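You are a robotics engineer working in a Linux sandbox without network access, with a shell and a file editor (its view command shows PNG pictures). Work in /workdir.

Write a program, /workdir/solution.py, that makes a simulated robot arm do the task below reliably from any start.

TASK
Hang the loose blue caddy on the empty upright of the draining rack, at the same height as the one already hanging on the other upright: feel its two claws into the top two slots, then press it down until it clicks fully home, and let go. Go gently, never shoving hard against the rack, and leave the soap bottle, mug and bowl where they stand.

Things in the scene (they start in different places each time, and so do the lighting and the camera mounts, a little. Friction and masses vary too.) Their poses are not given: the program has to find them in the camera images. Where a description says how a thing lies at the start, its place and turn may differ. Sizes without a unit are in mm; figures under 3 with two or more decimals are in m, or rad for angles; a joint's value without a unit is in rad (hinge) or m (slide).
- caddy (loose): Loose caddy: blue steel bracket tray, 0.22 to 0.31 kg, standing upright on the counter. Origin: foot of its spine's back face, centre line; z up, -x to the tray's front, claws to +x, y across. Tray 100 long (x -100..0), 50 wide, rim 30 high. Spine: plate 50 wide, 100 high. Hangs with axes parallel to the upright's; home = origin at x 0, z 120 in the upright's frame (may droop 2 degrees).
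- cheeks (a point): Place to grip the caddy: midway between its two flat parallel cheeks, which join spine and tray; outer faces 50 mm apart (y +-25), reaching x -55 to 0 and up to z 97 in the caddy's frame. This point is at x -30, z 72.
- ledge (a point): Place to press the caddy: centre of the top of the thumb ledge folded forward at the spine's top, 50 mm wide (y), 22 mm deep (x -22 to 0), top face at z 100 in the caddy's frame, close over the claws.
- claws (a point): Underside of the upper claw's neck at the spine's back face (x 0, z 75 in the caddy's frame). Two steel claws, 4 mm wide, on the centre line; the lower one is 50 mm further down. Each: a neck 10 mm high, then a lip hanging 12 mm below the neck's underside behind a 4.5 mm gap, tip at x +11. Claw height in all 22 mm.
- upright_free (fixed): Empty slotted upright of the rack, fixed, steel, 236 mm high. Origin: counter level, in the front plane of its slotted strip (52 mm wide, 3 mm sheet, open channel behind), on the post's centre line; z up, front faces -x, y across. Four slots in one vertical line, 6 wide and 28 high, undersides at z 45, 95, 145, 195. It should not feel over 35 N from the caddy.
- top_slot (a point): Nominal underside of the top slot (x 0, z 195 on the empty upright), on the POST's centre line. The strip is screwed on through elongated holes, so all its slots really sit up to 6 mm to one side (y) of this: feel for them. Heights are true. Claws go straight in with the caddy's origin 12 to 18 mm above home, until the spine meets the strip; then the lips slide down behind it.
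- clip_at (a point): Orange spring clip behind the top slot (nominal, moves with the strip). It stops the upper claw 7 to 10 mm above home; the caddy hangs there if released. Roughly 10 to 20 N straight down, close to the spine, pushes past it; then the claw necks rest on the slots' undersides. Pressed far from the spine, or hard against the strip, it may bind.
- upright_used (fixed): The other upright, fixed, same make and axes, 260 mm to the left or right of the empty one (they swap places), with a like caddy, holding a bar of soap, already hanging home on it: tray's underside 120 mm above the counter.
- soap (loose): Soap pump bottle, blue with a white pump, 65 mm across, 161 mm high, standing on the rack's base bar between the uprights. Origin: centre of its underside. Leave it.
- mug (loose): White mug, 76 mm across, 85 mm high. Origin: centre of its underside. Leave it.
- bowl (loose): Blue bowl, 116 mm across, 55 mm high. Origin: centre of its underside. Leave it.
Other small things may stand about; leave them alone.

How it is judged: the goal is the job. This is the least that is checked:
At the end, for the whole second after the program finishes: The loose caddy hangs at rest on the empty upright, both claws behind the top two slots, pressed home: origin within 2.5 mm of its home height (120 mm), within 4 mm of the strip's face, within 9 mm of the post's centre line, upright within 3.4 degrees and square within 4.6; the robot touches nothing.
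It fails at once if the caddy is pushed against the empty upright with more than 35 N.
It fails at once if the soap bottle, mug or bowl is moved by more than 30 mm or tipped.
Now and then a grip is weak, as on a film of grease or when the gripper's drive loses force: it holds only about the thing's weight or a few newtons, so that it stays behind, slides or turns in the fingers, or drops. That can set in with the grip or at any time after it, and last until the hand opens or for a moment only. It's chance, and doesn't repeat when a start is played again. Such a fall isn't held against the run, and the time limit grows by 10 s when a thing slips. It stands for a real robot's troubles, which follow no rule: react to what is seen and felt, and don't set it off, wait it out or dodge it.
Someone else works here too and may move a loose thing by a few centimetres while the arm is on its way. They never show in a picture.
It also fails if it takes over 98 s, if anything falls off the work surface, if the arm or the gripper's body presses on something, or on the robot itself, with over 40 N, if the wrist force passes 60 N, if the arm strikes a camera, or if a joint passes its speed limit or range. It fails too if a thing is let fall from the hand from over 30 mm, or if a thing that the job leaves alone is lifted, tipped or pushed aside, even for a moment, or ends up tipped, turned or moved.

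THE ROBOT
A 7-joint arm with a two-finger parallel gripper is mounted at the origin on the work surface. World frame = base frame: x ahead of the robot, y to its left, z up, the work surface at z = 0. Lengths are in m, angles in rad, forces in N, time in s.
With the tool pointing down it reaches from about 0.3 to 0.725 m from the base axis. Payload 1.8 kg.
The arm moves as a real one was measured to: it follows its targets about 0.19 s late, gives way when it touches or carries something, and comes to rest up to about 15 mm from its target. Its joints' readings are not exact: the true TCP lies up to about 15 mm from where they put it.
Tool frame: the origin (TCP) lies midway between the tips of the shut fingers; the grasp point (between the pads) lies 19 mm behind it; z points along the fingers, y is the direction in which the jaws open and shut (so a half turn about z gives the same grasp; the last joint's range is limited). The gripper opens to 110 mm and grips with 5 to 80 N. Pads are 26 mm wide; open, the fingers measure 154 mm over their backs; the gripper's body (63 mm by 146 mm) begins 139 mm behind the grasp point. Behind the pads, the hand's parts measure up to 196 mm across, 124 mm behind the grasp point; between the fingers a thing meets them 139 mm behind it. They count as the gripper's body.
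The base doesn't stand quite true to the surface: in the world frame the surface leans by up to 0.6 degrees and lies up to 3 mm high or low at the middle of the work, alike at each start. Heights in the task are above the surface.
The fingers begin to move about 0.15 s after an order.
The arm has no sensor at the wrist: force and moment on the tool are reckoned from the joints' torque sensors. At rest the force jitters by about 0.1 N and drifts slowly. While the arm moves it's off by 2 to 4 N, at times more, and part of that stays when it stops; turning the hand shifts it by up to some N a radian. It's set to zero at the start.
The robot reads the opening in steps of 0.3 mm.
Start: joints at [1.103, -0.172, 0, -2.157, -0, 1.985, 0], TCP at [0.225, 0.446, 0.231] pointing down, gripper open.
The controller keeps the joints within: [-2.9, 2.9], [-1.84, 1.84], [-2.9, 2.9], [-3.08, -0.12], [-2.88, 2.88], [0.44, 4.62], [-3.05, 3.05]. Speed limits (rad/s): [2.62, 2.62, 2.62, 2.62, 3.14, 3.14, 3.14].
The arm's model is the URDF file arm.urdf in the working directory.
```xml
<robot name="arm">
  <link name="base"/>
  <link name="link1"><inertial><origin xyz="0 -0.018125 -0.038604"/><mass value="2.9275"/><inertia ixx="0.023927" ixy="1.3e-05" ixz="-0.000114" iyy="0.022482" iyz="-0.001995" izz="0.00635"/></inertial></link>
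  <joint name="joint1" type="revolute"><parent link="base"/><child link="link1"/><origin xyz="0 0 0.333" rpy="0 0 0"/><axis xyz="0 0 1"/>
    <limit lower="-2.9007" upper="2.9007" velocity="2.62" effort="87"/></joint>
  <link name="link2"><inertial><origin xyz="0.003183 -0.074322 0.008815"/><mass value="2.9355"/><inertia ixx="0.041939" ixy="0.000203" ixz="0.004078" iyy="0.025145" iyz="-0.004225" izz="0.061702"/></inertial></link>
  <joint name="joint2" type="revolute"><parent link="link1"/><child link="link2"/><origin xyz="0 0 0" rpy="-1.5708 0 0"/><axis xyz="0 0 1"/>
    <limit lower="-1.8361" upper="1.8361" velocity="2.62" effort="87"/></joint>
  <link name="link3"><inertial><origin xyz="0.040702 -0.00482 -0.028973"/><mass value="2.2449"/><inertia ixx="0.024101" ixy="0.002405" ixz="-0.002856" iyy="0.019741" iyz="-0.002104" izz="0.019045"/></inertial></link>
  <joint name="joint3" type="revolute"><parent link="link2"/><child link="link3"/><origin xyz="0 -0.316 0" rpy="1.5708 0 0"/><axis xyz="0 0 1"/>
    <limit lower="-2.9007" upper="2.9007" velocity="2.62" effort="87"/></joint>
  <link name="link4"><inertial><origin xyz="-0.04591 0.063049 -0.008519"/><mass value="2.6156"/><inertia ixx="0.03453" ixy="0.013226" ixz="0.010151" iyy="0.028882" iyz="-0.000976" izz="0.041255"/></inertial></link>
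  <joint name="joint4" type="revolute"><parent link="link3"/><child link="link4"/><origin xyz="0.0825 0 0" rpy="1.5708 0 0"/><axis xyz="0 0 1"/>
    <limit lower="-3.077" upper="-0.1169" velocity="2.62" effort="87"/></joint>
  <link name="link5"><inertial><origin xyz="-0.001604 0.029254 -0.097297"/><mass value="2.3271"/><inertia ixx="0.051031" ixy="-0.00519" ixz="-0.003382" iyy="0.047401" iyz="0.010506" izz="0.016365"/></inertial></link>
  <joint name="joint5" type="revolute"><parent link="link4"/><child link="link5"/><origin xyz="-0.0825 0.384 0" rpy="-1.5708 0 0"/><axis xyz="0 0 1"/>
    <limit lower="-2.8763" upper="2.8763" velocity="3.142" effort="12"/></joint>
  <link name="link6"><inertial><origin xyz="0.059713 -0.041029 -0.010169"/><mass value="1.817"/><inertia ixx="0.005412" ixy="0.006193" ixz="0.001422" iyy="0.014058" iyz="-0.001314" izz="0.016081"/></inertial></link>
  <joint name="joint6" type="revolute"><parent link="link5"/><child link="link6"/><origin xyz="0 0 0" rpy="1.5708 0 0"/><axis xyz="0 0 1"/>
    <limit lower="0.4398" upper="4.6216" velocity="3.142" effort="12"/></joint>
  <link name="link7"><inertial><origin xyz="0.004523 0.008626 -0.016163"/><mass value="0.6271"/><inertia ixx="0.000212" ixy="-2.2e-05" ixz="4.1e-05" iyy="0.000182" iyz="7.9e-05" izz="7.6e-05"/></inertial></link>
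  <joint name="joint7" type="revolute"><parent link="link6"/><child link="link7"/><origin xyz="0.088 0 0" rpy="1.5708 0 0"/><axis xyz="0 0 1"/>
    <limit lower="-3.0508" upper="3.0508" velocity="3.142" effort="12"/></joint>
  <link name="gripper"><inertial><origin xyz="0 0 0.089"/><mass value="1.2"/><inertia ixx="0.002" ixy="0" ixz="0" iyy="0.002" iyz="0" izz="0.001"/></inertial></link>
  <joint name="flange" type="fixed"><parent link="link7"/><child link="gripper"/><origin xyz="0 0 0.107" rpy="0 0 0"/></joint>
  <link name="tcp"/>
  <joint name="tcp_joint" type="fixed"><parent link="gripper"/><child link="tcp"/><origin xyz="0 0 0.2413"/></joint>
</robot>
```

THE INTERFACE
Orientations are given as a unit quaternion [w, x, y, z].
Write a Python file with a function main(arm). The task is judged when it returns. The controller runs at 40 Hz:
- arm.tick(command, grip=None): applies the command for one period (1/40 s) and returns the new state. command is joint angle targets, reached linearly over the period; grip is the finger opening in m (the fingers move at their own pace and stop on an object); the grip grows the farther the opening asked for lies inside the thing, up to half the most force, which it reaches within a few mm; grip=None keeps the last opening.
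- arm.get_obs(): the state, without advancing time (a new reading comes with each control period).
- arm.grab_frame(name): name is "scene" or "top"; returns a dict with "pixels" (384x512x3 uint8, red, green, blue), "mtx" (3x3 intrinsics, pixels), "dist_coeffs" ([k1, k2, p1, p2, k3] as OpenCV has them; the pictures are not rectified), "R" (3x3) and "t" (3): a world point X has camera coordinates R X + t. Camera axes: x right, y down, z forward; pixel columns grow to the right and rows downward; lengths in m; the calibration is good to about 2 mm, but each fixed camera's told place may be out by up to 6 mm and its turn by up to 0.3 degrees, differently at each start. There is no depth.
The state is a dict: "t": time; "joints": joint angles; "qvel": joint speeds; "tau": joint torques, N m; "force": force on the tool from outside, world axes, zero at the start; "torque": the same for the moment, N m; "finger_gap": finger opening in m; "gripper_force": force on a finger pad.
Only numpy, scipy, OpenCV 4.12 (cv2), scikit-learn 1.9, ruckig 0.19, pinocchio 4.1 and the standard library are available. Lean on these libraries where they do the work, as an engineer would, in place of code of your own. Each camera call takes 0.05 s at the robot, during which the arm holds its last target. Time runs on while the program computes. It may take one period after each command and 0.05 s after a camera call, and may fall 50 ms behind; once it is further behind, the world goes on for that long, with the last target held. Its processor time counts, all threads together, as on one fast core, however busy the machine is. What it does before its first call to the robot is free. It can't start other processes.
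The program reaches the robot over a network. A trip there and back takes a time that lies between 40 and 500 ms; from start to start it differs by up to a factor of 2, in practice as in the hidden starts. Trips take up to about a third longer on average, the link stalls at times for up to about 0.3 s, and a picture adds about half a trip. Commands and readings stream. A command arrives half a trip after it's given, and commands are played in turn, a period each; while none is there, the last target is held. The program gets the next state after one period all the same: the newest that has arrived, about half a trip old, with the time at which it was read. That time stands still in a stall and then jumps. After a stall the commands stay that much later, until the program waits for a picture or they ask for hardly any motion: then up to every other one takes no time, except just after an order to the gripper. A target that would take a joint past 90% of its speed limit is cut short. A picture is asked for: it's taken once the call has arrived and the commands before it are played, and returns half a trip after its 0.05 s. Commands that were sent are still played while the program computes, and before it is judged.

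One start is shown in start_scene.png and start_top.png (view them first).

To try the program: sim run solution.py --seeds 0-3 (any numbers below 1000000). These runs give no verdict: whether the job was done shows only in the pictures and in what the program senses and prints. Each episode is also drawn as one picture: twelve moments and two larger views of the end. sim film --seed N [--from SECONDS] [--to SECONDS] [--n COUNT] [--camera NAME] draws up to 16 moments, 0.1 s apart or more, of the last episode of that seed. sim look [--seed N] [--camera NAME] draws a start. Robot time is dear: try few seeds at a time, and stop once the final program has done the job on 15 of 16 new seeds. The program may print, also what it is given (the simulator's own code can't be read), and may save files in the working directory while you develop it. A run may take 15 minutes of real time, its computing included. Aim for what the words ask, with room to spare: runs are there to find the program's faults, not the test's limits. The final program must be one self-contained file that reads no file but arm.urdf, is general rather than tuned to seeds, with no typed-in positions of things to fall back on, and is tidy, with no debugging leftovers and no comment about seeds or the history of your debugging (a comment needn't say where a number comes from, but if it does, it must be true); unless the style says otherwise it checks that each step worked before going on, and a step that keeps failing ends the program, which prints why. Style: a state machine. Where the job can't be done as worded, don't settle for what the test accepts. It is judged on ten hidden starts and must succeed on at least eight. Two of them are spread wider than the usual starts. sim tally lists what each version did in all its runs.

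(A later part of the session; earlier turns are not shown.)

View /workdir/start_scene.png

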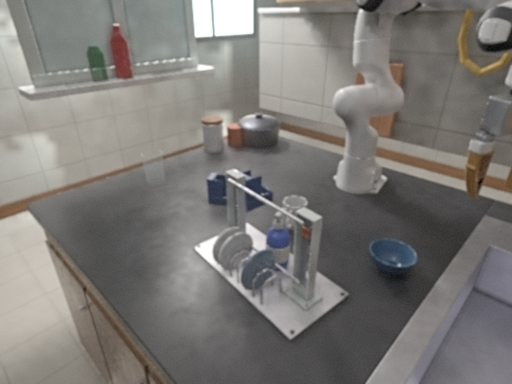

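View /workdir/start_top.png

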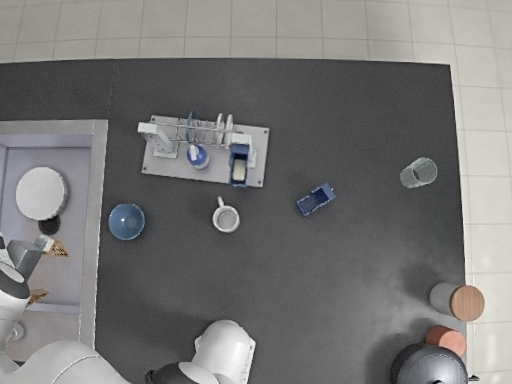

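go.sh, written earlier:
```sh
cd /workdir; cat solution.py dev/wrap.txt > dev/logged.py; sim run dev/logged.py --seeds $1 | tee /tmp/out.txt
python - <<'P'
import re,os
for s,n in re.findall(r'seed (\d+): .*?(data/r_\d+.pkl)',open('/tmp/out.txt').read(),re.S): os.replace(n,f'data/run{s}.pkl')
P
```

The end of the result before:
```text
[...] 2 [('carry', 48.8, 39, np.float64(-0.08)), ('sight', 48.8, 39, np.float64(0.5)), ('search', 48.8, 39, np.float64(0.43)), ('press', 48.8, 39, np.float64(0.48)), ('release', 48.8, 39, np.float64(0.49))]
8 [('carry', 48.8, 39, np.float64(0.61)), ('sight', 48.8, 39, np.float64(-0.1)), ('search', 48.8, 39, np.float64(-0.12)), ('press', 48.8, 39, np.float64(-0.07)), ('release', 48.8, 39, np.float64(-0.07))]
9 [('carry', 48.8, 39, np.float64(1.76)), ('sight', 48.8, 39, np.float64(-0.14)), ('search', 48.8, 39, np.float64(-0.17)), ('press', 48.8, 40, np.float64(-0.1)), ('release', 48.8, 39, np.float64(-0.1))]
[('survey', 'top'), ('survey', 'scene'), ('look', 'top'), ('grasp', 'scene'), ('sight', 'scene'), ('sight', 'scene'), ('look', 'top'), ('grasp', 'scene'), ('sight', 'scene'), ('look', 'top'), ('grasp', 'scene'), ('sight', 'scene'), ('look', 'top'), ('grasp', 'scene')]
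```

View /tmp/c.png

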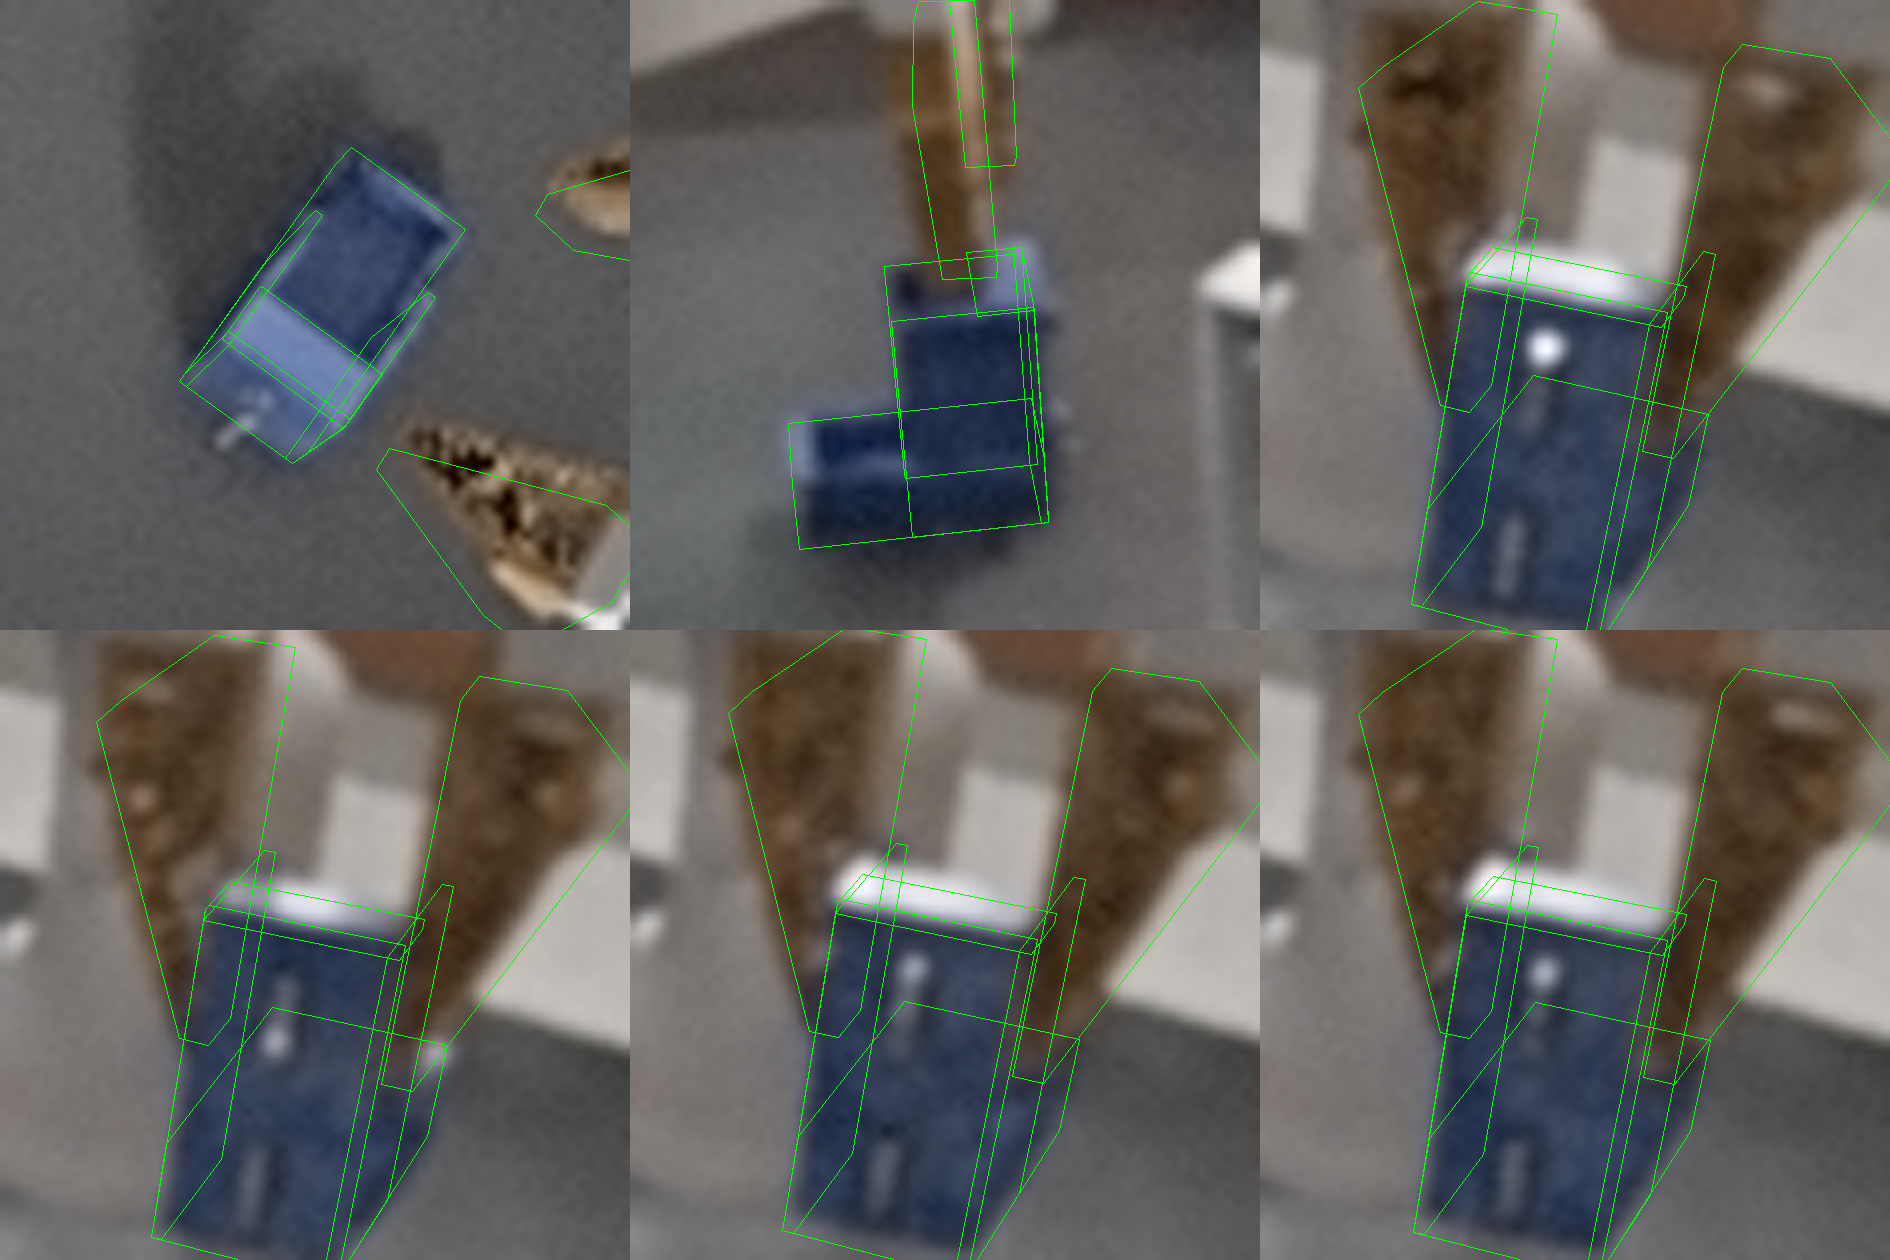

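```bash
cd /workdir; cat > dev/ov.py <<'E'
import sys,pickle;sys.path.insert(0,'.')
from solution import *
np.set_printoptions(precision=1,suppress=True,linewidth=150)
out=[]
for sd in sys.argv[1:]:
  d=pickle.load(open(f'data/run{sd}.pkl','rb'));U=pin.SE3(d['upright']);R=pin.SE3(d['rack']);print(R.translation*1e3,pin.rpy.matrixToRpy(R.rotation)*1e3,{k:v*1e3 for k,v in d['corr'].items()});col=[]
  for p in d['pics'][:2]:
    v=View(p['frame'],d['corr'][p['name']]);u=v.project(U.act(np.array([0,0,.19]))).astype(int)-30
    im=cv2.resize(p['frame']['pixels'][u[1]:u[1]+60,u[0]:u[0]+60,::-1],(480,480),interpolation=cv2.INTER_CUBIC)
    for q in v.project(np.vstack([place(R,RACK_RIMS[:,:3]),place(U,box((0,),(-26,0,26),(59,109,159,209)))])): cv2.circle(im,tuple(((q-u+.5)*8).astype(int)),1,(0,0,255),-1)
    col.append(im)
  out.append(np.vstack(col))
cv2.imwrite('/tmp/c.png',np.hstack(out))
E
python dev/ov.py 1 2 0 9
```

View /tmp/c.png

View /tmp/b.png

```text
[529.3 113.7  -2.3] [  8.9   0.4 197.8] {'top': array([ 3.2, -2. ,  0.9, -1.5, -0.7,  0.3]), 'scene': array([-3.2,  2. ,  0.3,  0.4, -0.3, -1.9])}
[627.6  51.3   2.6] [   8.3    7.3 -182.2] {'top': array([-0.8,  1. , -1.5,  0.7,  1.6,  1.4]), 'scene': array([ 0.8, -1. ,  0.1, -1.2, -1.4, -0.8])}
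[613.9  40.2   4.4] [   9.7    7.9 -215.5] {'top': array([1.5, 0.4, 0.1, 0.7, 0. , 1.9]), 'scene': array([-1.5, -0.4, -2.5, -0.7, -1.4, -2.1])}
[572.  137.8   2. ] [  9.2   3.8 120.3] {'top': array([-1.4, -0.3, -0.6, -0.4,  1.6, -0.2]), 'scene': array([ 1.4,  0.3, -0.5, -0.2, -1.5,  0.5])}
```

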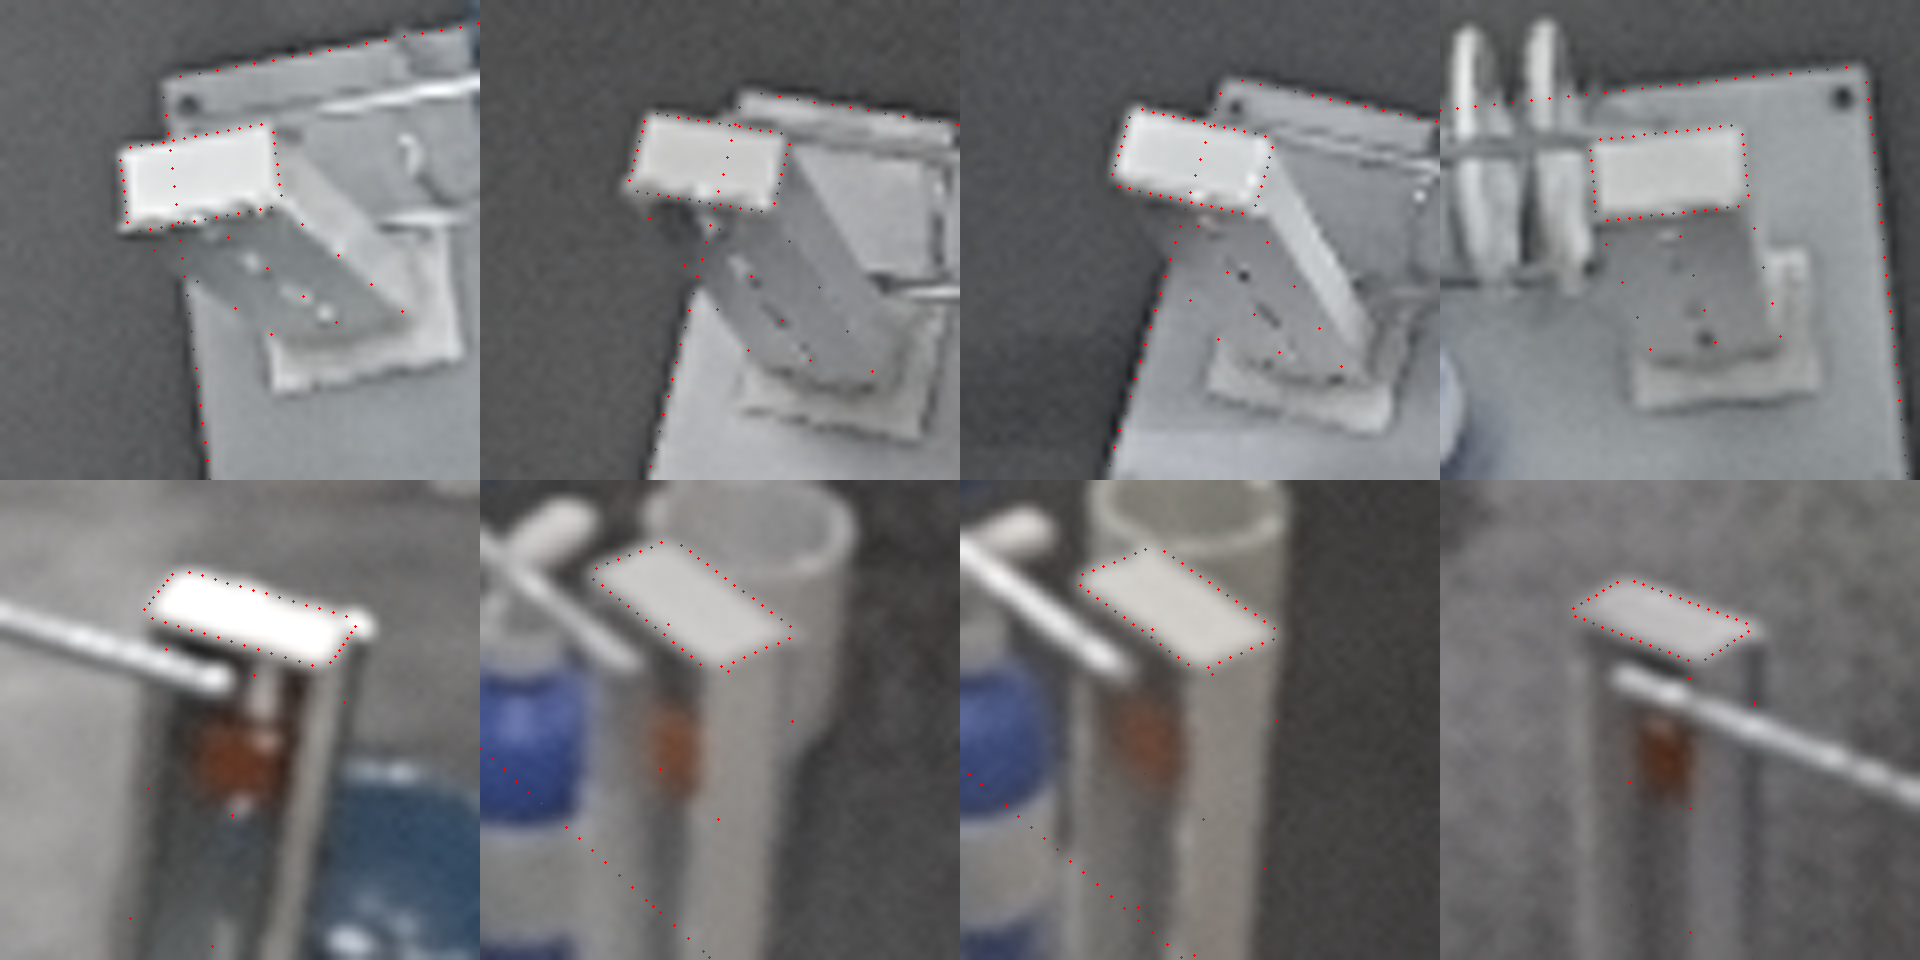

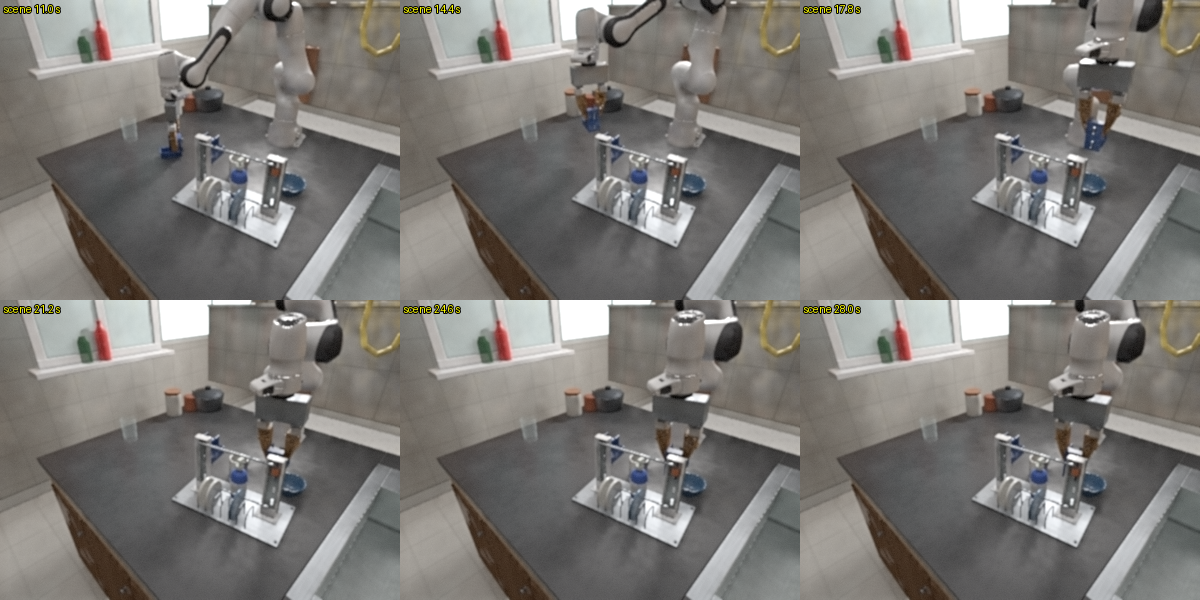

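```bash
cd /workdir; for c in top scene; do for t in 22 28; do f=$(sim film --seed 1 --from $t --to $t.1 --n 1 --camera $c | sed 's/picture: //'); cp $f /tmp/${c}_$t.png; done; done; python - <<'E'
import sys,pickle
from solution import *
d=pickle.load(open('data/run1.pkl','rb'));U=pin.SE3(d['upright']);R=pin.SE3(d['rack']);out=[]
for k,c in enumerate(('top','scene')):
  v=View(d['pics'][k]['frame'],d['corr'][c])
  for t in(22,28):
    a=cv2.imread(f'/tmp/{c}_{t}.png');print(a.shape);a=a[:,:a.shape[0]*4//3];a=cv2.resize(a,(512,384),interpolation=cv2.INTER_CUBIC)
    f=min(d['log'],key=lambda l:abs(l['t']-t))['feel'][0];print(f*1e3)
    C=U*pose(np.r_[f[0]-14,f[1:3]]*0+[f[0]-.0107,f[1]-.002,f[2]-.005],*f[3:])*pose(-CLAW_TIP)
    u=v.project(C.act(np.array([-.03,0,.06]))).astype(int)-40
    im=cv2.resize(a[u[1]:u[1]+80,u[0]:u[0]+80],(480,480),interpolation=cv2.INTER_CUBIC);raw=im.copy()
    for q in v.project(place(C,CADDY)): cv2.polylines(im,[cv2.convexHull(((q-u+.5)*6).astype(np.int32))],True,(0,255,0))
    for q in v.project(place(R,RACK_RIMS[:,:3])): cv2.circle(im,tuple(((q-u+.5)*6).astype(int)),1,(0,0,255),-1)
    out.append(np.vstack([im,raw]))
cv2.imwrite('/tmp/c.png',np.hstack(out))
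E
```

View /tmp/c.png

```text
(450, 1200, 3)
[ 7.17790977e+00 -1.31121586e+01  2.16411604e+02 -8.16589354e-03
  6.86531258e+01  1.68793718e+00]
(450, 1200, 3)
[ 20.7571052  -14.65220614 222.98531393 -30.88706689  68.61225455
  -5.20529366]
(450, 1200, 3)
[ 7.17790977e+00 -1.31121586e+01  2.16411604e+02 -8.16589354e-03
  6.86531258e+01  1.68793718e+00]
(450, 1200, 3)
[ 20.7571052  -14.65220614 222.98531393 -30.88706689  68.61225455
  -5.20529366]
```

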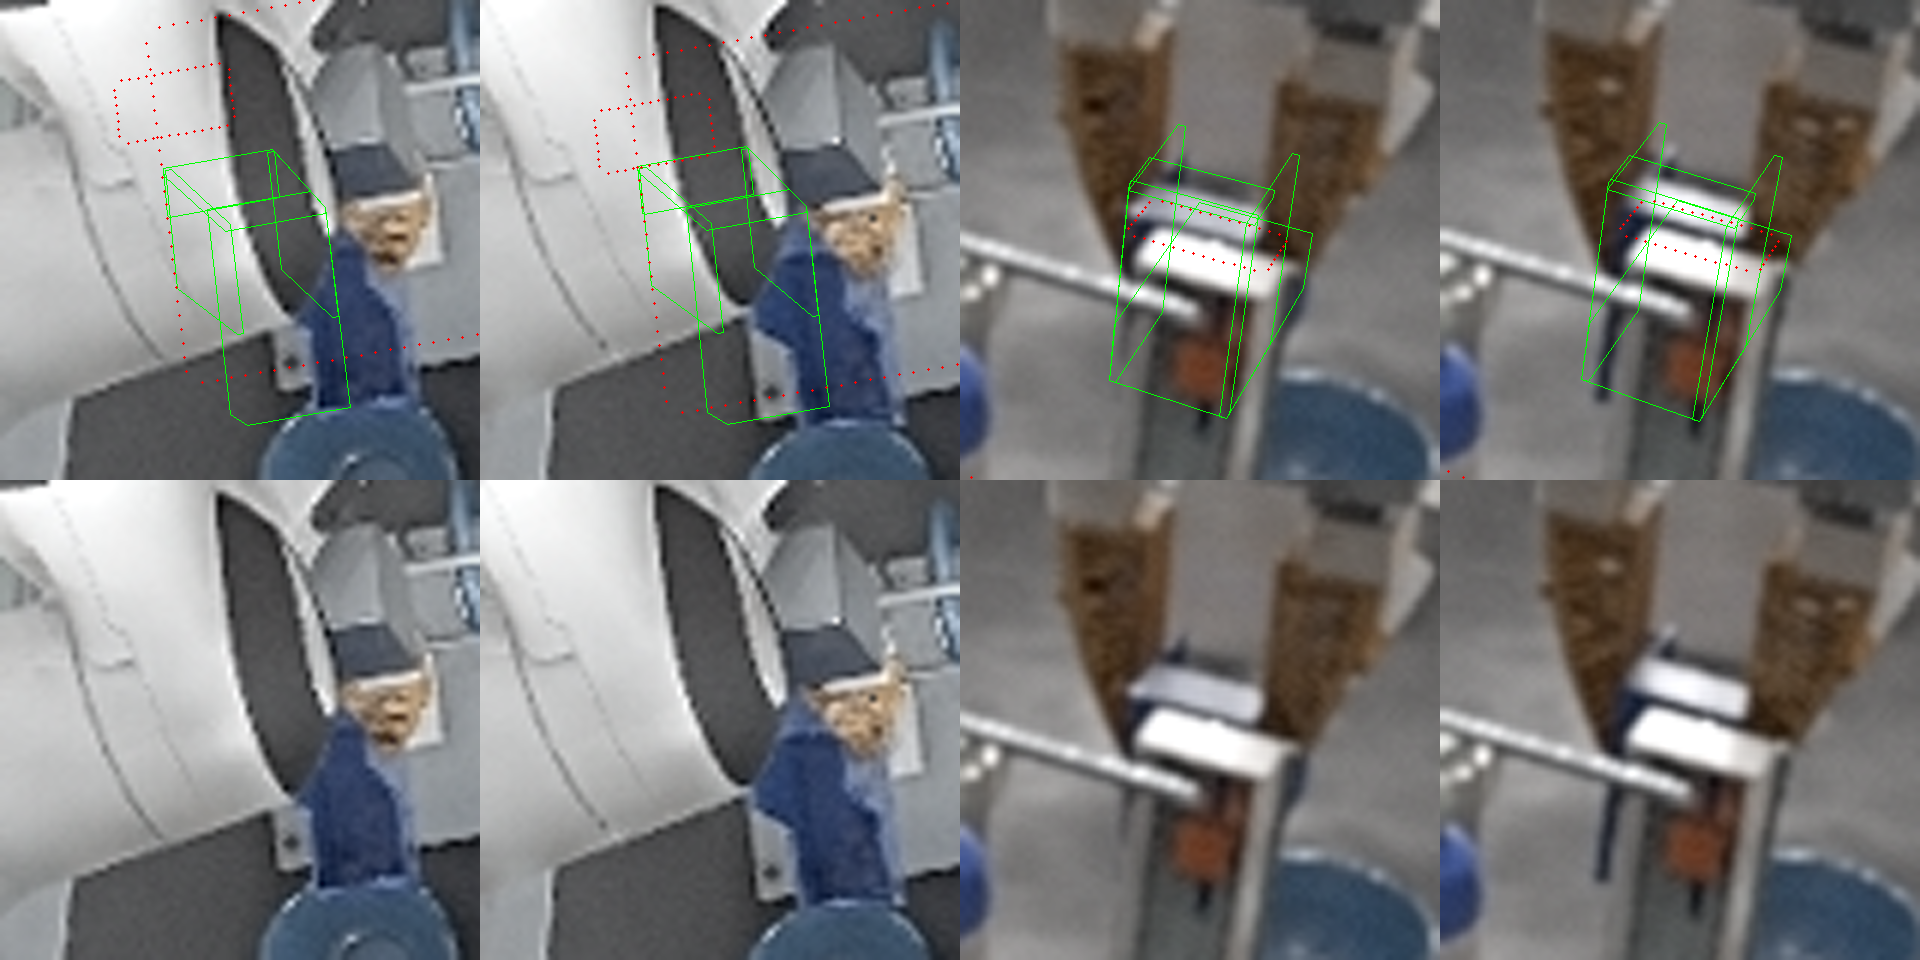

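```bash
cd /workdir; i=0; for t in 11.3 11.9 12.1 12.4 12.9 13.3; do f=$(sim film --seed 1 --from $t --to ${t}5 --n 1 --camera scene | sed 's/picture: //'); cp $f /tmp/f$i.png; i=$((i+1)); done; python - <<'E'
import cv2,numpy as np,pickle
cv2.imwrite('/tmp/c.png',np.hstack([cv2.resize(cv2.imread(f'/tmp/f{i}.png')[150:250,225:289],None,fx=5,fy=5,interpolation=cv2.INTER_CUBIC) for i in range(6)]))
L=pickle.load(open('data/run1.pkl','rb'))['log']
for l in L:
    if 11.55<l['t']<12.35: print(round(l['t'],2),round(l['finger_gap']*1e3,1),round(l['gripper_force']),np.round(l['force'],1),end=' | ')
E
```

View /tmp/c.png

```text
11.57 92.1 0 [2. 3. 0.] | 11.59 92.1 0 [2.4 2.9 1.1] | 11.62 92.1 0 [ 1.9  2.9 -0.1] | 11.64 92.1 0 [ 3.1  2.8 -0.7] | 11.67 92.1 0 [ 2.1  2.9 -1. ] | 11.69 92.1 0 [ 2.2  2.3 -0.4] | 11.72 90.3 0 [ 2.   2.4 -0.5] | 11.75 82.9 0 [ 2.3  3.3 -1.2] | 11.76 80.4 0 [ 2.4  3.1 -1.1] | 11.8 66.0 0 [ 1.8  2.3 -1. ] | 11.81 62.9 0 [ 1.8  2.4 -1.2] | 11.85 51.6 37 [ 2.2  0.2 -1.4] | 11.86 51.6 37 [ 2.8  2.3 -1.9] | 11.89 51.6 37 [ 3.   2.4 -1.4] | 11.92 51.6 37 [ 2.6  2.1 -2.4] | 11.94 51.6 37 [ 2.7  2.2 -1.3] | 11.97 51.6 37 [ 2.7  2.  -2. ] | 11.99 51.6 37 [ 2.8  2.1 -1.4] | 12.02 51.6 37 [ 2.7  1.9 -1.8] | 12.04 51.6 37 [ 2.8  2.  -1.5] | 12.07 51.6 37 [ 2.7  1.8 -1.7] | 12.08 51.6 37 [ 2.7  1.9 -1.4] | 12.12 51.6 37 [ 2.8  1.9 -1.5] | 12.14 51.6 37 [ 2.6  1.9 -1.6] | 12.17 51.6 37 [ 2.7  1.9 -1.6] | 12.19 51.6 37 [ 2.8  2.  -1.6] | 12.22 51.6 37 [ 2.8  2.  -1.5] | 12.24 51.6 37 [ 2.9  1.9 -2.4] | 12.27 51.6 37 [ 2.5  1.7 -3.6] | 12.29 51.6 37 [ 2.2  1.6 -3.1] | 12.32 51.6 37 [ 2.4  1.6 -3.4] | 12.33 51.6 37 [ 2.6  1.5 -3.3] |
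```

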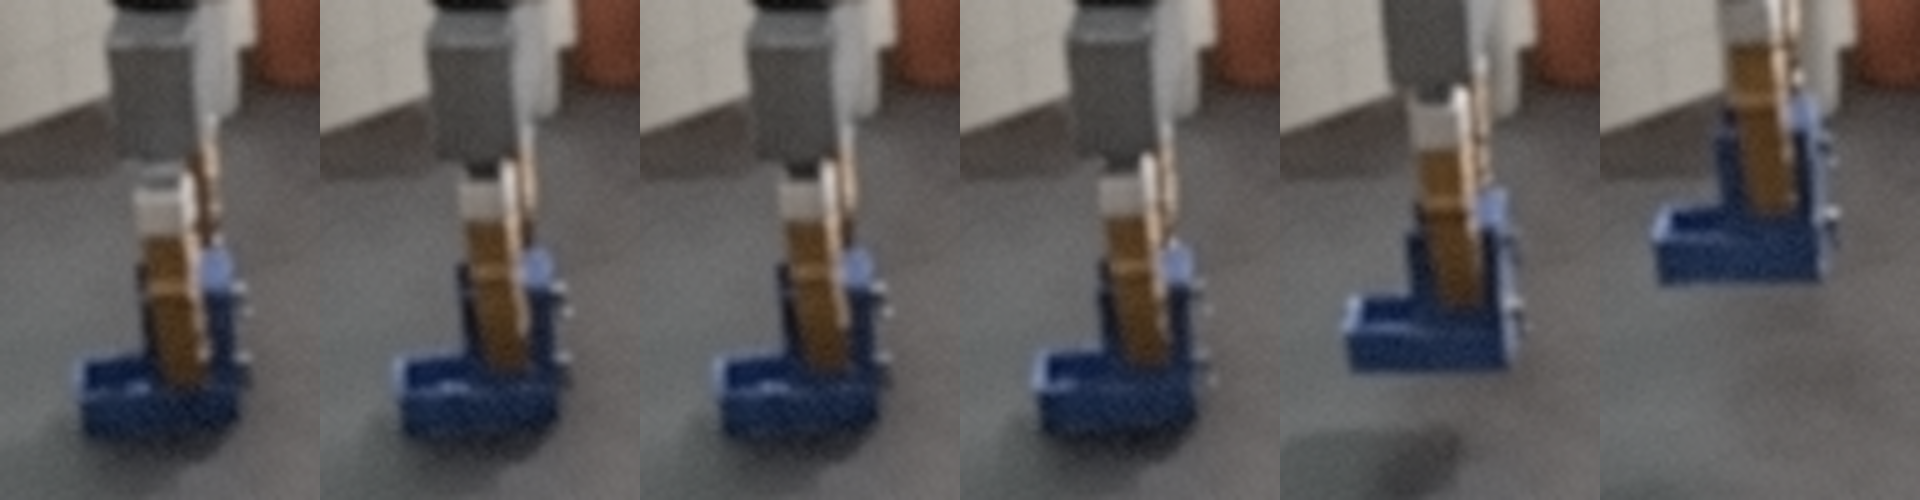

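```bash
cd /workdir; python - <<'E'
from solution import *
np.set_printoptions(precision=2,suppress=True)
class A:
    def get_obs(s): return dict(joints=np.array([0,.2,0,-2,0,2.2,0]))
r=Robot(A())
for R in(.4,.5,.6,.7):
    for s in(0,.3,.6,.9):
        q=r.target.copy();q[2]=s;q[0]=-s*.8
        print(R,s,r.ik(pose([R,0,.053])*FLIP,q))
E
```

```text
0.4 0 [-0.   -0.21  0.   -2.71 -0.    2.5   0.  ]
0.4 0.3 [-0.29 -0.22  0.3  -2.7   0.11  2.5  -0.08]
0.4 0.6 [-0.57 -0.25  0.6  -2.7   0.23  2.48 -0.17]
0.4 0.9 [-0.85 -0.32  0.9  -2.69  0.39  2.45 -0.29]
0.5 0 [-0.    0.06  0.   -2.38 -0.    2.45  0.  ]
0.5 0.3 [-0.3   0.07  0.3  -2.38 -0.03  2.45  0.02]
0.5 0.6 [-0.6   0.08  0.6  -2.38 -0.07  2.44  0.05]
0.5 0.9 [-0.9   0.1   0.9  -2.38 -0.13  2.44  0.09]
0.6 0 [-0.    0.32  0.   -2.01 -0.    2.33  0.  ]
0.6 0.3 [-0.29  0.33  0.3  -2.01 -0.13  2.33  0.09]
0.6 0.6 [-0.57  0.38  0.6  -2.01 -0.29  2.31  0.19]
0.6 0.9 [-0.84  0.49  0.9  -1.99 -0.5   2.25  0.33]
0.7 0 [ 0.    0.6   0.   -1.56 -0.    2.16  0.  ]
0.7 0.3 [-0.24  0.62  0.3  -1.55 -0.21  2.15  0.12]
0.7 0.6 [-0.47  0.7   0.6  -1.54 -0.43  2.1   0.24]
0.7 0.9 [-0.68  0.83  0.9  -1.52 -0.7   2.01  0.37]
```

```bash
cd /workdir; python - <<'E'
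import pickle
from solution import *
for sd,t in((8,6.5),(2,5.9),(9,6.0)):
    d=pickle.load(open(f'data/run{sd}.pkl','rb'))
    class A:
        def get_obs(s):return d['log'][0]
    r=Robot(A());C=pin.SE3(d['pics'][2]['caddy'])
    print(sd,[(round(l['t'],2),round(np.linalg.norm(C.actInv(r.fk(np.array(l['joints'])).translation))*1e3),round(np.linalg.norm(C.actInv(r.fk(np.array(l['joints'])).translation)-CHEEKS)*1e3)) for l in d['log'] if t-.12<l['t']<t+.7][::4],d['pics'][2]['state']['t'])
s=open('solution.py').read()
def rep(a,b):
    global s
    assert s.count(a)==1,a
    s=s.replace(a,b)
def between(a,b,new):
    global s
    i=s.index(a);j=s.index(b,i);s=s[:i]+new+s[j:]
between('def fit_outline','def find_standing','''Sighting = namedtuple("Sighting", "view mask shapes_at usable")


def fit_outline(sightings, start, sigma, margin=8):
    """Fit x, with a prior of 0 +- sigma, so that each sighting's shapes_at(x) covers its colour mask.

    A sighting's usable(pixels) picks the pixels that may be judged. Returns x, its covariance and
    the share of the visible outline's area that disagrees with the masks.
    """
    patches = [view.pixels_near(shapes_at(start), margin) for view, _, shapes_at, _ in sightings]
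    patches = [pixels[sighting.usable(pixels)] for sighting, pixels in zip(sightings, patches)]
    seen = np.concatenate([at(sighting.mask, pixels) for sighting, pixels in zip(sightings, patches)])
    scale = np.r_[sigma, 0.4]       # the last unknown is how far blur has grown the outline, in pixels

    def residuals(scaled):
        *x, grow = scaled * scale
        drawn = [sighting.view.coverage(sighting.shapes_at(np.array(x)), pixels, grow)
                 for sighting, pixels in zip(sightings, patches)]
        return np.r_[np.concatenate(drawn) - seen, 0.5 * scaled]

    fit = least_squares(residuals, np.r_[start, 0] / scale, max_nfev=14, ftol=1e-3, x_scale="jac")
    miss = fit.fun[:len(seen)]
    covariance = 0.25 * np.linalg.inv(fit.jac.T @ fit.jac) * np.outer(scale, scale)
    area = (miss + seen).sum()
    return (fit.x * scale)[:-1], covariance[:-1, :-1], np.abs(miss).sum() / area if area > 40 else 1.0


''')
rep('Counter, deque','Counter, deque, namedtuple')
rep('''            x, _, mismatch = fit_outline(top, top.blue, shapes_at, [0, 0, yaw], [0.1, 0.1, 10],
                                         lambda p: usable(p) & ~at(top.teal, p), 6)
''','''            sighting = Sighting(top, top.blue, shapes_at, lambda p: usable(p) & ~at(top.teal, p))
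            x, _, mismatch = fit_outline([sighting], [0, 0, yaw], [0.1, 0.1, 10], 6)
''')
rep('''        drift, _, mismatch = fit_outline(top, top.orange, lambda x: fingers + x, np.zeros(3), [10 * MM, 10 * MM, 2 * MM],
                                         lambda p: np.ones(len(p), bool))
''','''        sighting = Sighting(top, top.orange, lambda x: fingers + x, lambda p: np.ones(len(p), bool))
        drift, _, mismatch = fit_outline([sighting], np.zeros(3), [10 * MM, 10 * MM, 2 * MM])
''')
rep('''        x, covariance, mismatch = fit_outline(scene, scene.blue, lambda x: shapes + across @ x, np.zeros(2), [15 * MM] * 2,
                                              self.judgeable(scene, self.fingers()), 12)
''','''        x, covariance, mismatch = fit_outline([self.sighting(scene, lambda x: shapes + across @ x)], np.zeros(2), [15 * MM] * 2, 12)
''')
between('''        def shapes_at(x):
            return place(self.upright * pose([x[0]''','        print("HANG"','''        def shapes_at(x):
            claw = pose(CLAW_TIP + [x[0], self.slot_y + x[1], HOME_HEIGHT + x[2]], pitch=x[3])
            return place(self.upright * claw * pose(-CLAW_TIP), CADDY)

        x, covariance, mismatch = fit_outline([self.sighting(scene, shapes_at)], np.zeros(4), [0.7 * MM, 4 * MM, 10 * MM, 1 * DEG])
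''')
between('    def judgeable','    def fingers','''    def sighting(self, scene, shapes_at, shift=0.0):
        """A sighting of the caddy in the scene camera, without what is hidden, glaring or blue anyway."""
        solids, fingers = np.vstack([place(self.rack, RACK), self.hung]), self.fingers() + shift
        glare = cv2.dilate(np.uint8((scene.grey > self.first_scene.grey + 25) & (scene.grey > 135)), np.ones((3, 3)))
        spoilt = self.scene_blue | scene.teal | (glare > 0)
        return Sighting(scene, scene.blue, shapes_at,
                        lambda p: (scene.distance(solids, p) > 1.5) & (scene.distance(fingers, p) > 2) & ~at(spoilt, p))

''')
between('    def carry(self)','    def touch(self)','''    def turn(self):
        """Turn the caddy a little where it stands: as it stood, its grip was beyond the last joint's range."""
        robot, turn = self.robot, pose(CHEEKS, yaw=30 * DEG) * pose(-CHEEKS)
        self.caddy = self.caddy * turn
        robot.move(shifted(self.holding(self.caddy), -self.drift))
        robot.wait(0.2)
        self.let_go(OPEN, 0.085)
        return "look"

    def carry(self):
        """Lift the caddy and take it along the rack to the empty upright."""
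        self.free_spot = self.free_spot or self.caddy
        lifted = self.robot.fk(self.robot.target) * pose([0, 0, -CARRY_HEIGHT])
        self.robot.move(lifted, self.lane_entry(self.caddy.translation), self.in_lane(0), self.sighting_poses()[0])
        return "sight"

    def sighting_poses(self):
        """Tool poses that show the held caddy clearly to the scene camera: side on, then square to the rack."""
        scene = self.first_scene
        usable = self.sighting(scene, None, self.park.translation - self.robot.tool.translation).usable

        def both_ways(spot):
            eye = self.upright.actInv(scene.mount.translation) - spot
            side_on = np.arctan2(eye[1], eye[0]) - np.copysign(80 * DEG, eye[1])
            return [self.upright * pose(spot + CHEEKS, yaw=yaw) * pose(-CHEEKS) for yaw in (side_on, 0)]

        def cost(spot):
            hidden = 1 - np.mean([usable(scene.pixels_near(place(caddy, CADDY), 4)).mean() for caddy in both_ways(spot)])
            return hidden + 0.8 * np.linalg.norm(spot - [0, 0, ENTRY_HEIGHT])

        return [self.holding(caddy) for caddy in both_ways(min(box((-60, -95, -130), (0,), (140, 175, 210)), key=cost))]

    def sight(self):
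        """See the held caddy against the rack: it checks the grip and cancels the arm's and the camera's errors.

        The unknowns are the hand's shift in the upright's axes, and the caddy's slide and pitch in the fingers.
        """
        robot, axes = self.robot, self.upright.rotation

        def held(x):
            return self.in_hand * pose(CHEEKS + [x[3], 0, 0], pitch=x[4]) * pose(-CHEEKS)

        def take_sighting(guess):
            robot.settle(4 * MM, least=0.1)
            scene, tool = self.view("scene"), shifted(robot.tool, self.drift)
            return self.sighting(scene, lambda x: place(tool * held(x), CADDY) + axes @ x[:3], axes @ (guess[:3] * [1, 1, 0]))

        side_on = take_sighting(np.zeros(5))
        x, _, mismatch = fit_outline([side_on], np.zeros(5), [7 * MM] * 3 + [3 * MM, 15 * DEG], 16)
        print("SIGHT", x[:4] / MM, x[4] / DEG, mismatch)
        if mismatch > 0.2 or abs(x[4]) > 7 * DEG or x[2] < -14 * MM or np.linalg.norm(x[:4]) > 22 * MM or self.bad_grip:
            self.slipped()
            self.in_hand = held(x * (mismatch < 0.2))
            return self.divert("put_down", "the caddy is not held as it should be")
        robot.move(self.sighting_poses()[1])
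        x, covariance, mismatch = fit_outline([side_on, take_sighting(x)], x, [6 * MM] * 3 + [3 * MM, 3 * DEG], 5)
        print("SIGHT", x[:4] / MM, x[4] / DEG, np.sqrt(np.diag(covariance)) / MM, mismatch)
        self.in_hand = held(x)
        self.aim = shifted(self.upright, -self.drift - axes @ x[:3])
        to_claw = np.c_[np.eye(3), [1, 0, 0], np.cross([0, 1, 0], CLAW_TIP - CHEEKS)]
        self.aim_covariance = to_claw @ covariance @ to_claw.T + np.eye(3) * (1 * MM) ** 2
        return "touch"

''')
rep('self.sighting_pose(), speed=0.2','self.sighting_poses()[0], speed=0.2')
rep('self.caddy = self.first_spot = self.find_caddy(top)','self.caddy = self.find_caddy(top)')
rep('self.caddy = self.first_spot\n','self.caddy = self.free_spot\n')
rep('        self.bad_grip = False\n        self.state','        self.bad_grip = False\n        self.free_spot = None\n        self.state')
rep('''        self.eyes = {"top": top.mount.translation}
''','''        self.top_eye = top.mount.translation
''')
rep('self.eyes["top"]','self.top_eye')
rep('''        tool = self.grasp_pose()
        above =''','''        tool = self.grasp_pose()
        awkward = abs(robot.solve(tool, robot.target)[6]) == robot.LAST_JOINT_RANGE
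        if awkward:
            tool = tool * pose(yaw=np.pi)
        above =''')
between('''        cheeks = shifted(robot.tool''','    def turn(self)','''        grip = FLIP * pose(yaw=np.pi * awkward)
        cheeks = shifted(robot.tool, self.drift).actInv(self.caddy * pose(CHEEKS)) * grip.inverse()
        pitch = np.arctan2(cheeks.rotation[0, 2], cheeks.rotation[2, 2])
        self.in_hand = pose(cheeks.translation * [1, 0, 1], pitch=pitch) * grip * pose(-CHEEKS)
        return "turn" if awkward else "carry"

''')
rep('''        robot.set_fingers(SHUT)
        if abs(robot.state["finger_gap"] - CADDY_WIDTH) > 4 * MM:
''','''        for robot.opening in np.r_[np.linspace(robot.opening, 62 * MM, 6), np.linspace(62 * MM, 46 * MM, 18)]:
            robot.step()
        robot.set_fingers(SHUT)
        if not CADDY_WIDTH - 5 * MM < robot.state["finger_gap"] < CADDY_WIDTH + 1 * MM:
''')
rep('''True if the caddy's cheeks are between them''','''True if they lie flat on the caddy's cheeks''')
rep('''        self.wait(0.6)
        for _ in range(40)''','''        self.wait(0.5)
        for _ in range(40)''')
rep('ENTRY_HEIGHT + CLAW_TIP[2] + 1 * MM','ENTRY_HEIGHT + CLAW_TIP[2]')
rep('''        for t in clock(3.2):
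            feel.step([30 * MM''','''        for t in clock(3.6):
            feel.step([35 * MM''')
rep('''                    self.strip_x = before
''','''                    self.strip_x, self.way = before, way
''')
rep('''                    return self.divert("insert", "the claw is caught")''','''                    self.way = way
                    return self.divert("insert", "the claw is caught")''')
rep("z, scan = feel.now[2], 0.0","y, z, scan = feel.now[1] + self.way * 1.5 * MM, feel.now[2], 0.0")
rep('''            roll = 2.2 * DEG * np.sin(2 * np.pi * max(t - 0.4, 0) / 3.4)
            feel.step([FREE, FREE, height, roll, LEAN, 0], [5.5, 0, 0])
''','''            roll = -self.way * min(2 + t / 5, 3) * DEG * np.sin(2 * np.pi * max(t - 0.5, 0) / 4)
            nudge = -self.way * 3 * np.sin(2 * np.pi * max(t - 0.3, 0) / 1.3)
            feel.step([FREE, y, height, roll, LEAN, 0], [5.5, nudge, 0])
''')
rep("self.home_z = HOME_HEIGHT + CLAW_TIP[2] + self.middle[2]","self.home_z = self.entry_z - ENTRY_HEIGHT + HOME_HEIGHT")
rep("if above < -7 * MM or","if above < -8 * MM or");rep("if -7 * MM < above < 8","if -8 * MM < above < 8")
rep("height > 3.5 * MM + doubt","height > 4 * MM + doubt")
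open('solution.py','w').write(s)
E
bash dev/go.sh 1,3,6,10
```

```text
8 [(6.39, 194, 125), (6.5, 182, 113), (6.6, 173, 105), (6.7, 167, 99), (6.79, 164, 97), (6.9, 163, 96), (6.98, 163, 96), (7.1, 163, 96)] 7.8917
2 [(5.79, 204, 131), (5.89, 192, 120), (5.99, 183, 111), (6.09, 177, 105), (6.2, 173, 102), (6.29, 173, 101), (6.39, 173, 101), (6.49, 173, 101), (6.6, 173, 101)] 7.25
9 [(5.89, 213, 145), (5.99, 197, 130), (6.1, 183, 116), (6.19, 173, 107), (6.29, 164, 99), (6.39, 159, 94), (6.49, 156, 92), (6.6, 156, 92), (6.69, 156, 92)] 7.5333
seed 1: ran (51.68 s, 1.04 s of it while the program computed)
  peaks (forces smoothed over 0.04 s; joint_speed as a share of its limit): {'wrist_N': 12.79, 'joint_speed': 0.55}
  printed:
      0.0 s  survey
      0.3 s  look
    DRIFT [ 6.3  6.9 -2.7] 0.18431602543240472
      6.6 s  grasp
    STAY [2.  0.4] [0.3 0.3] 0.16045392560535032
     12.8 s  turn
     15.7 s  look
    DRIFT [ 5.1  6.4 -1.3] 0.19206518380841406
     18.1 s  grasp
    STAY [ 0.4 -0.1] [0.3 0.3] 0.10087857916215888
     23.9 s  carry
     30.4 s  sight
    SIGHT [-9.9  7.5  1.8 -2. ] 3.7419931077971156 0.16541123006111483
    SIGHT [-9.3  8.1  3.  -2.4] 2.931905319189018 [3.8 0.8 2.  0.4 4.1] 0.13021358223473303
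     32.8 s  touch
    TOUCH [  7.1 -13.7 217.4  -1.2  73.9  -0.3] [7.  1.3 3.4]
     38.0 s  search
     42.8 s  insert
    SLOT [  8.4   7.  218.3  -0.9  68.1  -2.9]
     43.7 s  seat
    SEATED [ 17.6   8.5 219.3 -20.9   8.5   5. ] 10.20467262460728
     45.5 s  press
    PRESSED [ 16.1   8.6 200.1 -22.2  25.7   8.6] -3.3041845047346863 14.55 [ 0.2  0.6 12.5]
    TUGGED [ 16.4   8.6 200.9 -21.1  24.3   9.3] -0.27012729310681854
     48.3 s  release
     50.0 s  verify
    HANG [ 0.1 -3.5 -0.6 -1.2] [ 0.7  0.5  1.6 11.7] 0.16920980469960487
     50.1 s  the caddy hangs home
    data/r_11406817.pkl
seed 3: ran (39.23 s, 1.19 s of it while the program computed)
  peaks (forces smoothed over 0.04 s; joint_speed as a share of its limit): {'wrist_N': 14.39, 'joint_speed': 0.38}; upsets: ['caddy was moved 25 mm at 5.1 s']
  printed:
      0.0 s  survey
      0.3 s  look
    DRIFT [8.2 3.4 0.2] 0.18159262016262923
      7.0 s  grasp
    STAY [-0.7  3.6] [0.4 0.5] 0.10611314540663556
     12.1 s  carry
     16.7 s  sight
    SIGHT [ 2.7  3.6  2.8 -0.2] 3.966314035648553 0.185021947383826
    SIGHT [-5.3 13.8  4.3 12. ] 2.739016773029504 [2.4 1.4 1.7 0.4 3. ] 0.1298231238221392
     19.0 s  touch
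    TOUCH [ 14.  -14.2 221.8  -0.6  73.3  -1.5] [14.   6.7  8.5]
     25.5 s  search
     30.7 s  insert
    SLOT [ 15.1   8.6 223.1   0.1  68.6  -3.8]
     31.1 s  seat
    SEATED [ 24.7  10.2 225.4   6.9   8.6  -0.8] 10.482386227556116
     32.8 s  press
    PRESSED [ 22.6  10.3 204.9   8.2  28.9  -0.7] -3.5480463470404233 15.450000000000001 [ 1.7  0.9 14.1]
    TUGGED [ 22.9  10.3 206.1  10.   28.2  -1. ] -0.3543861821032959
     35.7 s  release
     37.5 s  verify
    HANG [  0.   -1.1   2.6 -17.4] [0.7 0.5 0.9 4.8] 0.09718361257887213
     37.6 s  the caddy hangs home
    data/r_10572027.pkl
seed 6: ran (85.95 s, 2.0 s of it while the program computed)
  peaks (forces smoothed over 0.04 s; joint_speed as a share of its limit): {'wrist_N': 10.38, 'joint_speed': 0.56}
  printed:
      0.0 s  survey
      0.4 s  look
    DRIFT [11.6  4.5 -0.1] 0.13850531870990662
      6.9 s  grasp
    STAY [ 4.6 -1.6] [0.3 0.3] 0.14874377780330297
     12.1 s  turn
     14.9 s  look
    DRIFT [10.8  4.1  0.2] 0.14904088394778836
     17.4 s  grasp
    STAY [ 2.1 -1.5] [0.3 0.3] 0.1190298625806226
     23.4 s  carry
     28.6 s  sight
    SIGHT [ 5.   9.   5.2 -0.2] 8.831501875229147 0.24668418588981703
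             the caddy is not held as it should be
     29.0 s  put_down
     38.5 s  look
    DRIFT [9.9 4.9 0.3] 0.14197440925932905
     40.9 s  grasp
    STAY [ 3.1 -1.6] [0.3 0.3] 0.12368149877937935
     46.4 s  carry
     51.6 s  sight
    SIGHT [ 8.  10.9  9.3  0. ] 7.295408048523949 0.21891460654820372
             the caddy is not held as it should be
     52.0 s  put_down
     61.5 s  look
    DRIFT [10.9  4.4 -0.6] 0.14095963979432904
     64.0 s  grasp
    STAY [ 3.5 -1.6] [0.3 0.3] 0.1266126181072415
     69.5 s  carry
     74.7 s  sight
    SIGHT [ 3.5  7.9  6.6 -0.3] 7.775822136325218 0.23052743593874678
             the caddy is not held as it should be
     75.1 s  put_down
    Stopped: step 'look' keeps failing
    data/r_09386773.pkl
seed 10: ran (91.97 s, 2.2 s of it while the program computed)
  peaks (forces smoothed over 0.04 s; joint_speed as a share of its limit): {'wrist_N': 9.34, 'joint_speed': 0.5}
  printed:
      0.0 s  survey
      0.3 s  look
    DRIFT [9.  8.1 0.5] 0.17502391972910536
      7.1 s  grasp
    STAY [ 7.1 -8.7] [2.8 3. ] 1.0
     12.8 s  carry
     17.6 s  sight
    SIGHT [ 1.8  4.5  6.1 -0.3] 7.0989927152846795 0.21419392755772926
             the caddy is not held as it should be
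     18.0 s  put_down
     27.1 s  look
    DRIFT [8.5 8.1 0.2] 0.20027426694705822
     29.0 s  grasp
    STAY [  2.8 -10. ] [1.1 1.5] 1.0
     34.1 s  carry
     38.9 s  sight
    SIGHT [-0.2  2.3  5.2 -0.3] 6.758396678259526 0.2056753906287047
             the caddy is not held as it should be
     39.3 s  put_down
     48.4 s  look
    DRIFT [8.7 7.9 0.5] 0.19324751067004664
     50.2 s  grasp
    STAY [ 3.  -9.2] [1.2 2. ] 1.0
     55.4 s  carry
     60.2 s  sight
    SIGHT [ 3.   4.7  7.4 -0.1] 7.792254020369267 0.1976869152679995
             the caddy is not held as it should be
     60.6 s  put_down
     69.8 s  look
    DRIFT [ 8.6  8.  -0.1] 0.1811573442338716
     71.4 s  grasp
    STAY [ 3.4 -9.9] [1.5 2.4] 1.0
     76.3 s  carry
     81.1 s  sight
    SIGHT [-1.6  3.3  4.7 -0.6] 6.579442327246083 0.20808998549305818
             the caddy is not held as it should be
     81.5 s  put_down
    Stopped: step 'look' keeps failing
    data/r_04980816.pkl
seed 1 drawn, picture: /workdir/pics/film_26_1.png
seed 3 drawn, picture: /workdir/pics/film_26_3.png
seed 6 drawn, picture: /workdir/pics/film_26_6.png
seed 10 drawn, picture: /workdir/pics/film_26_10.png
4 run
```

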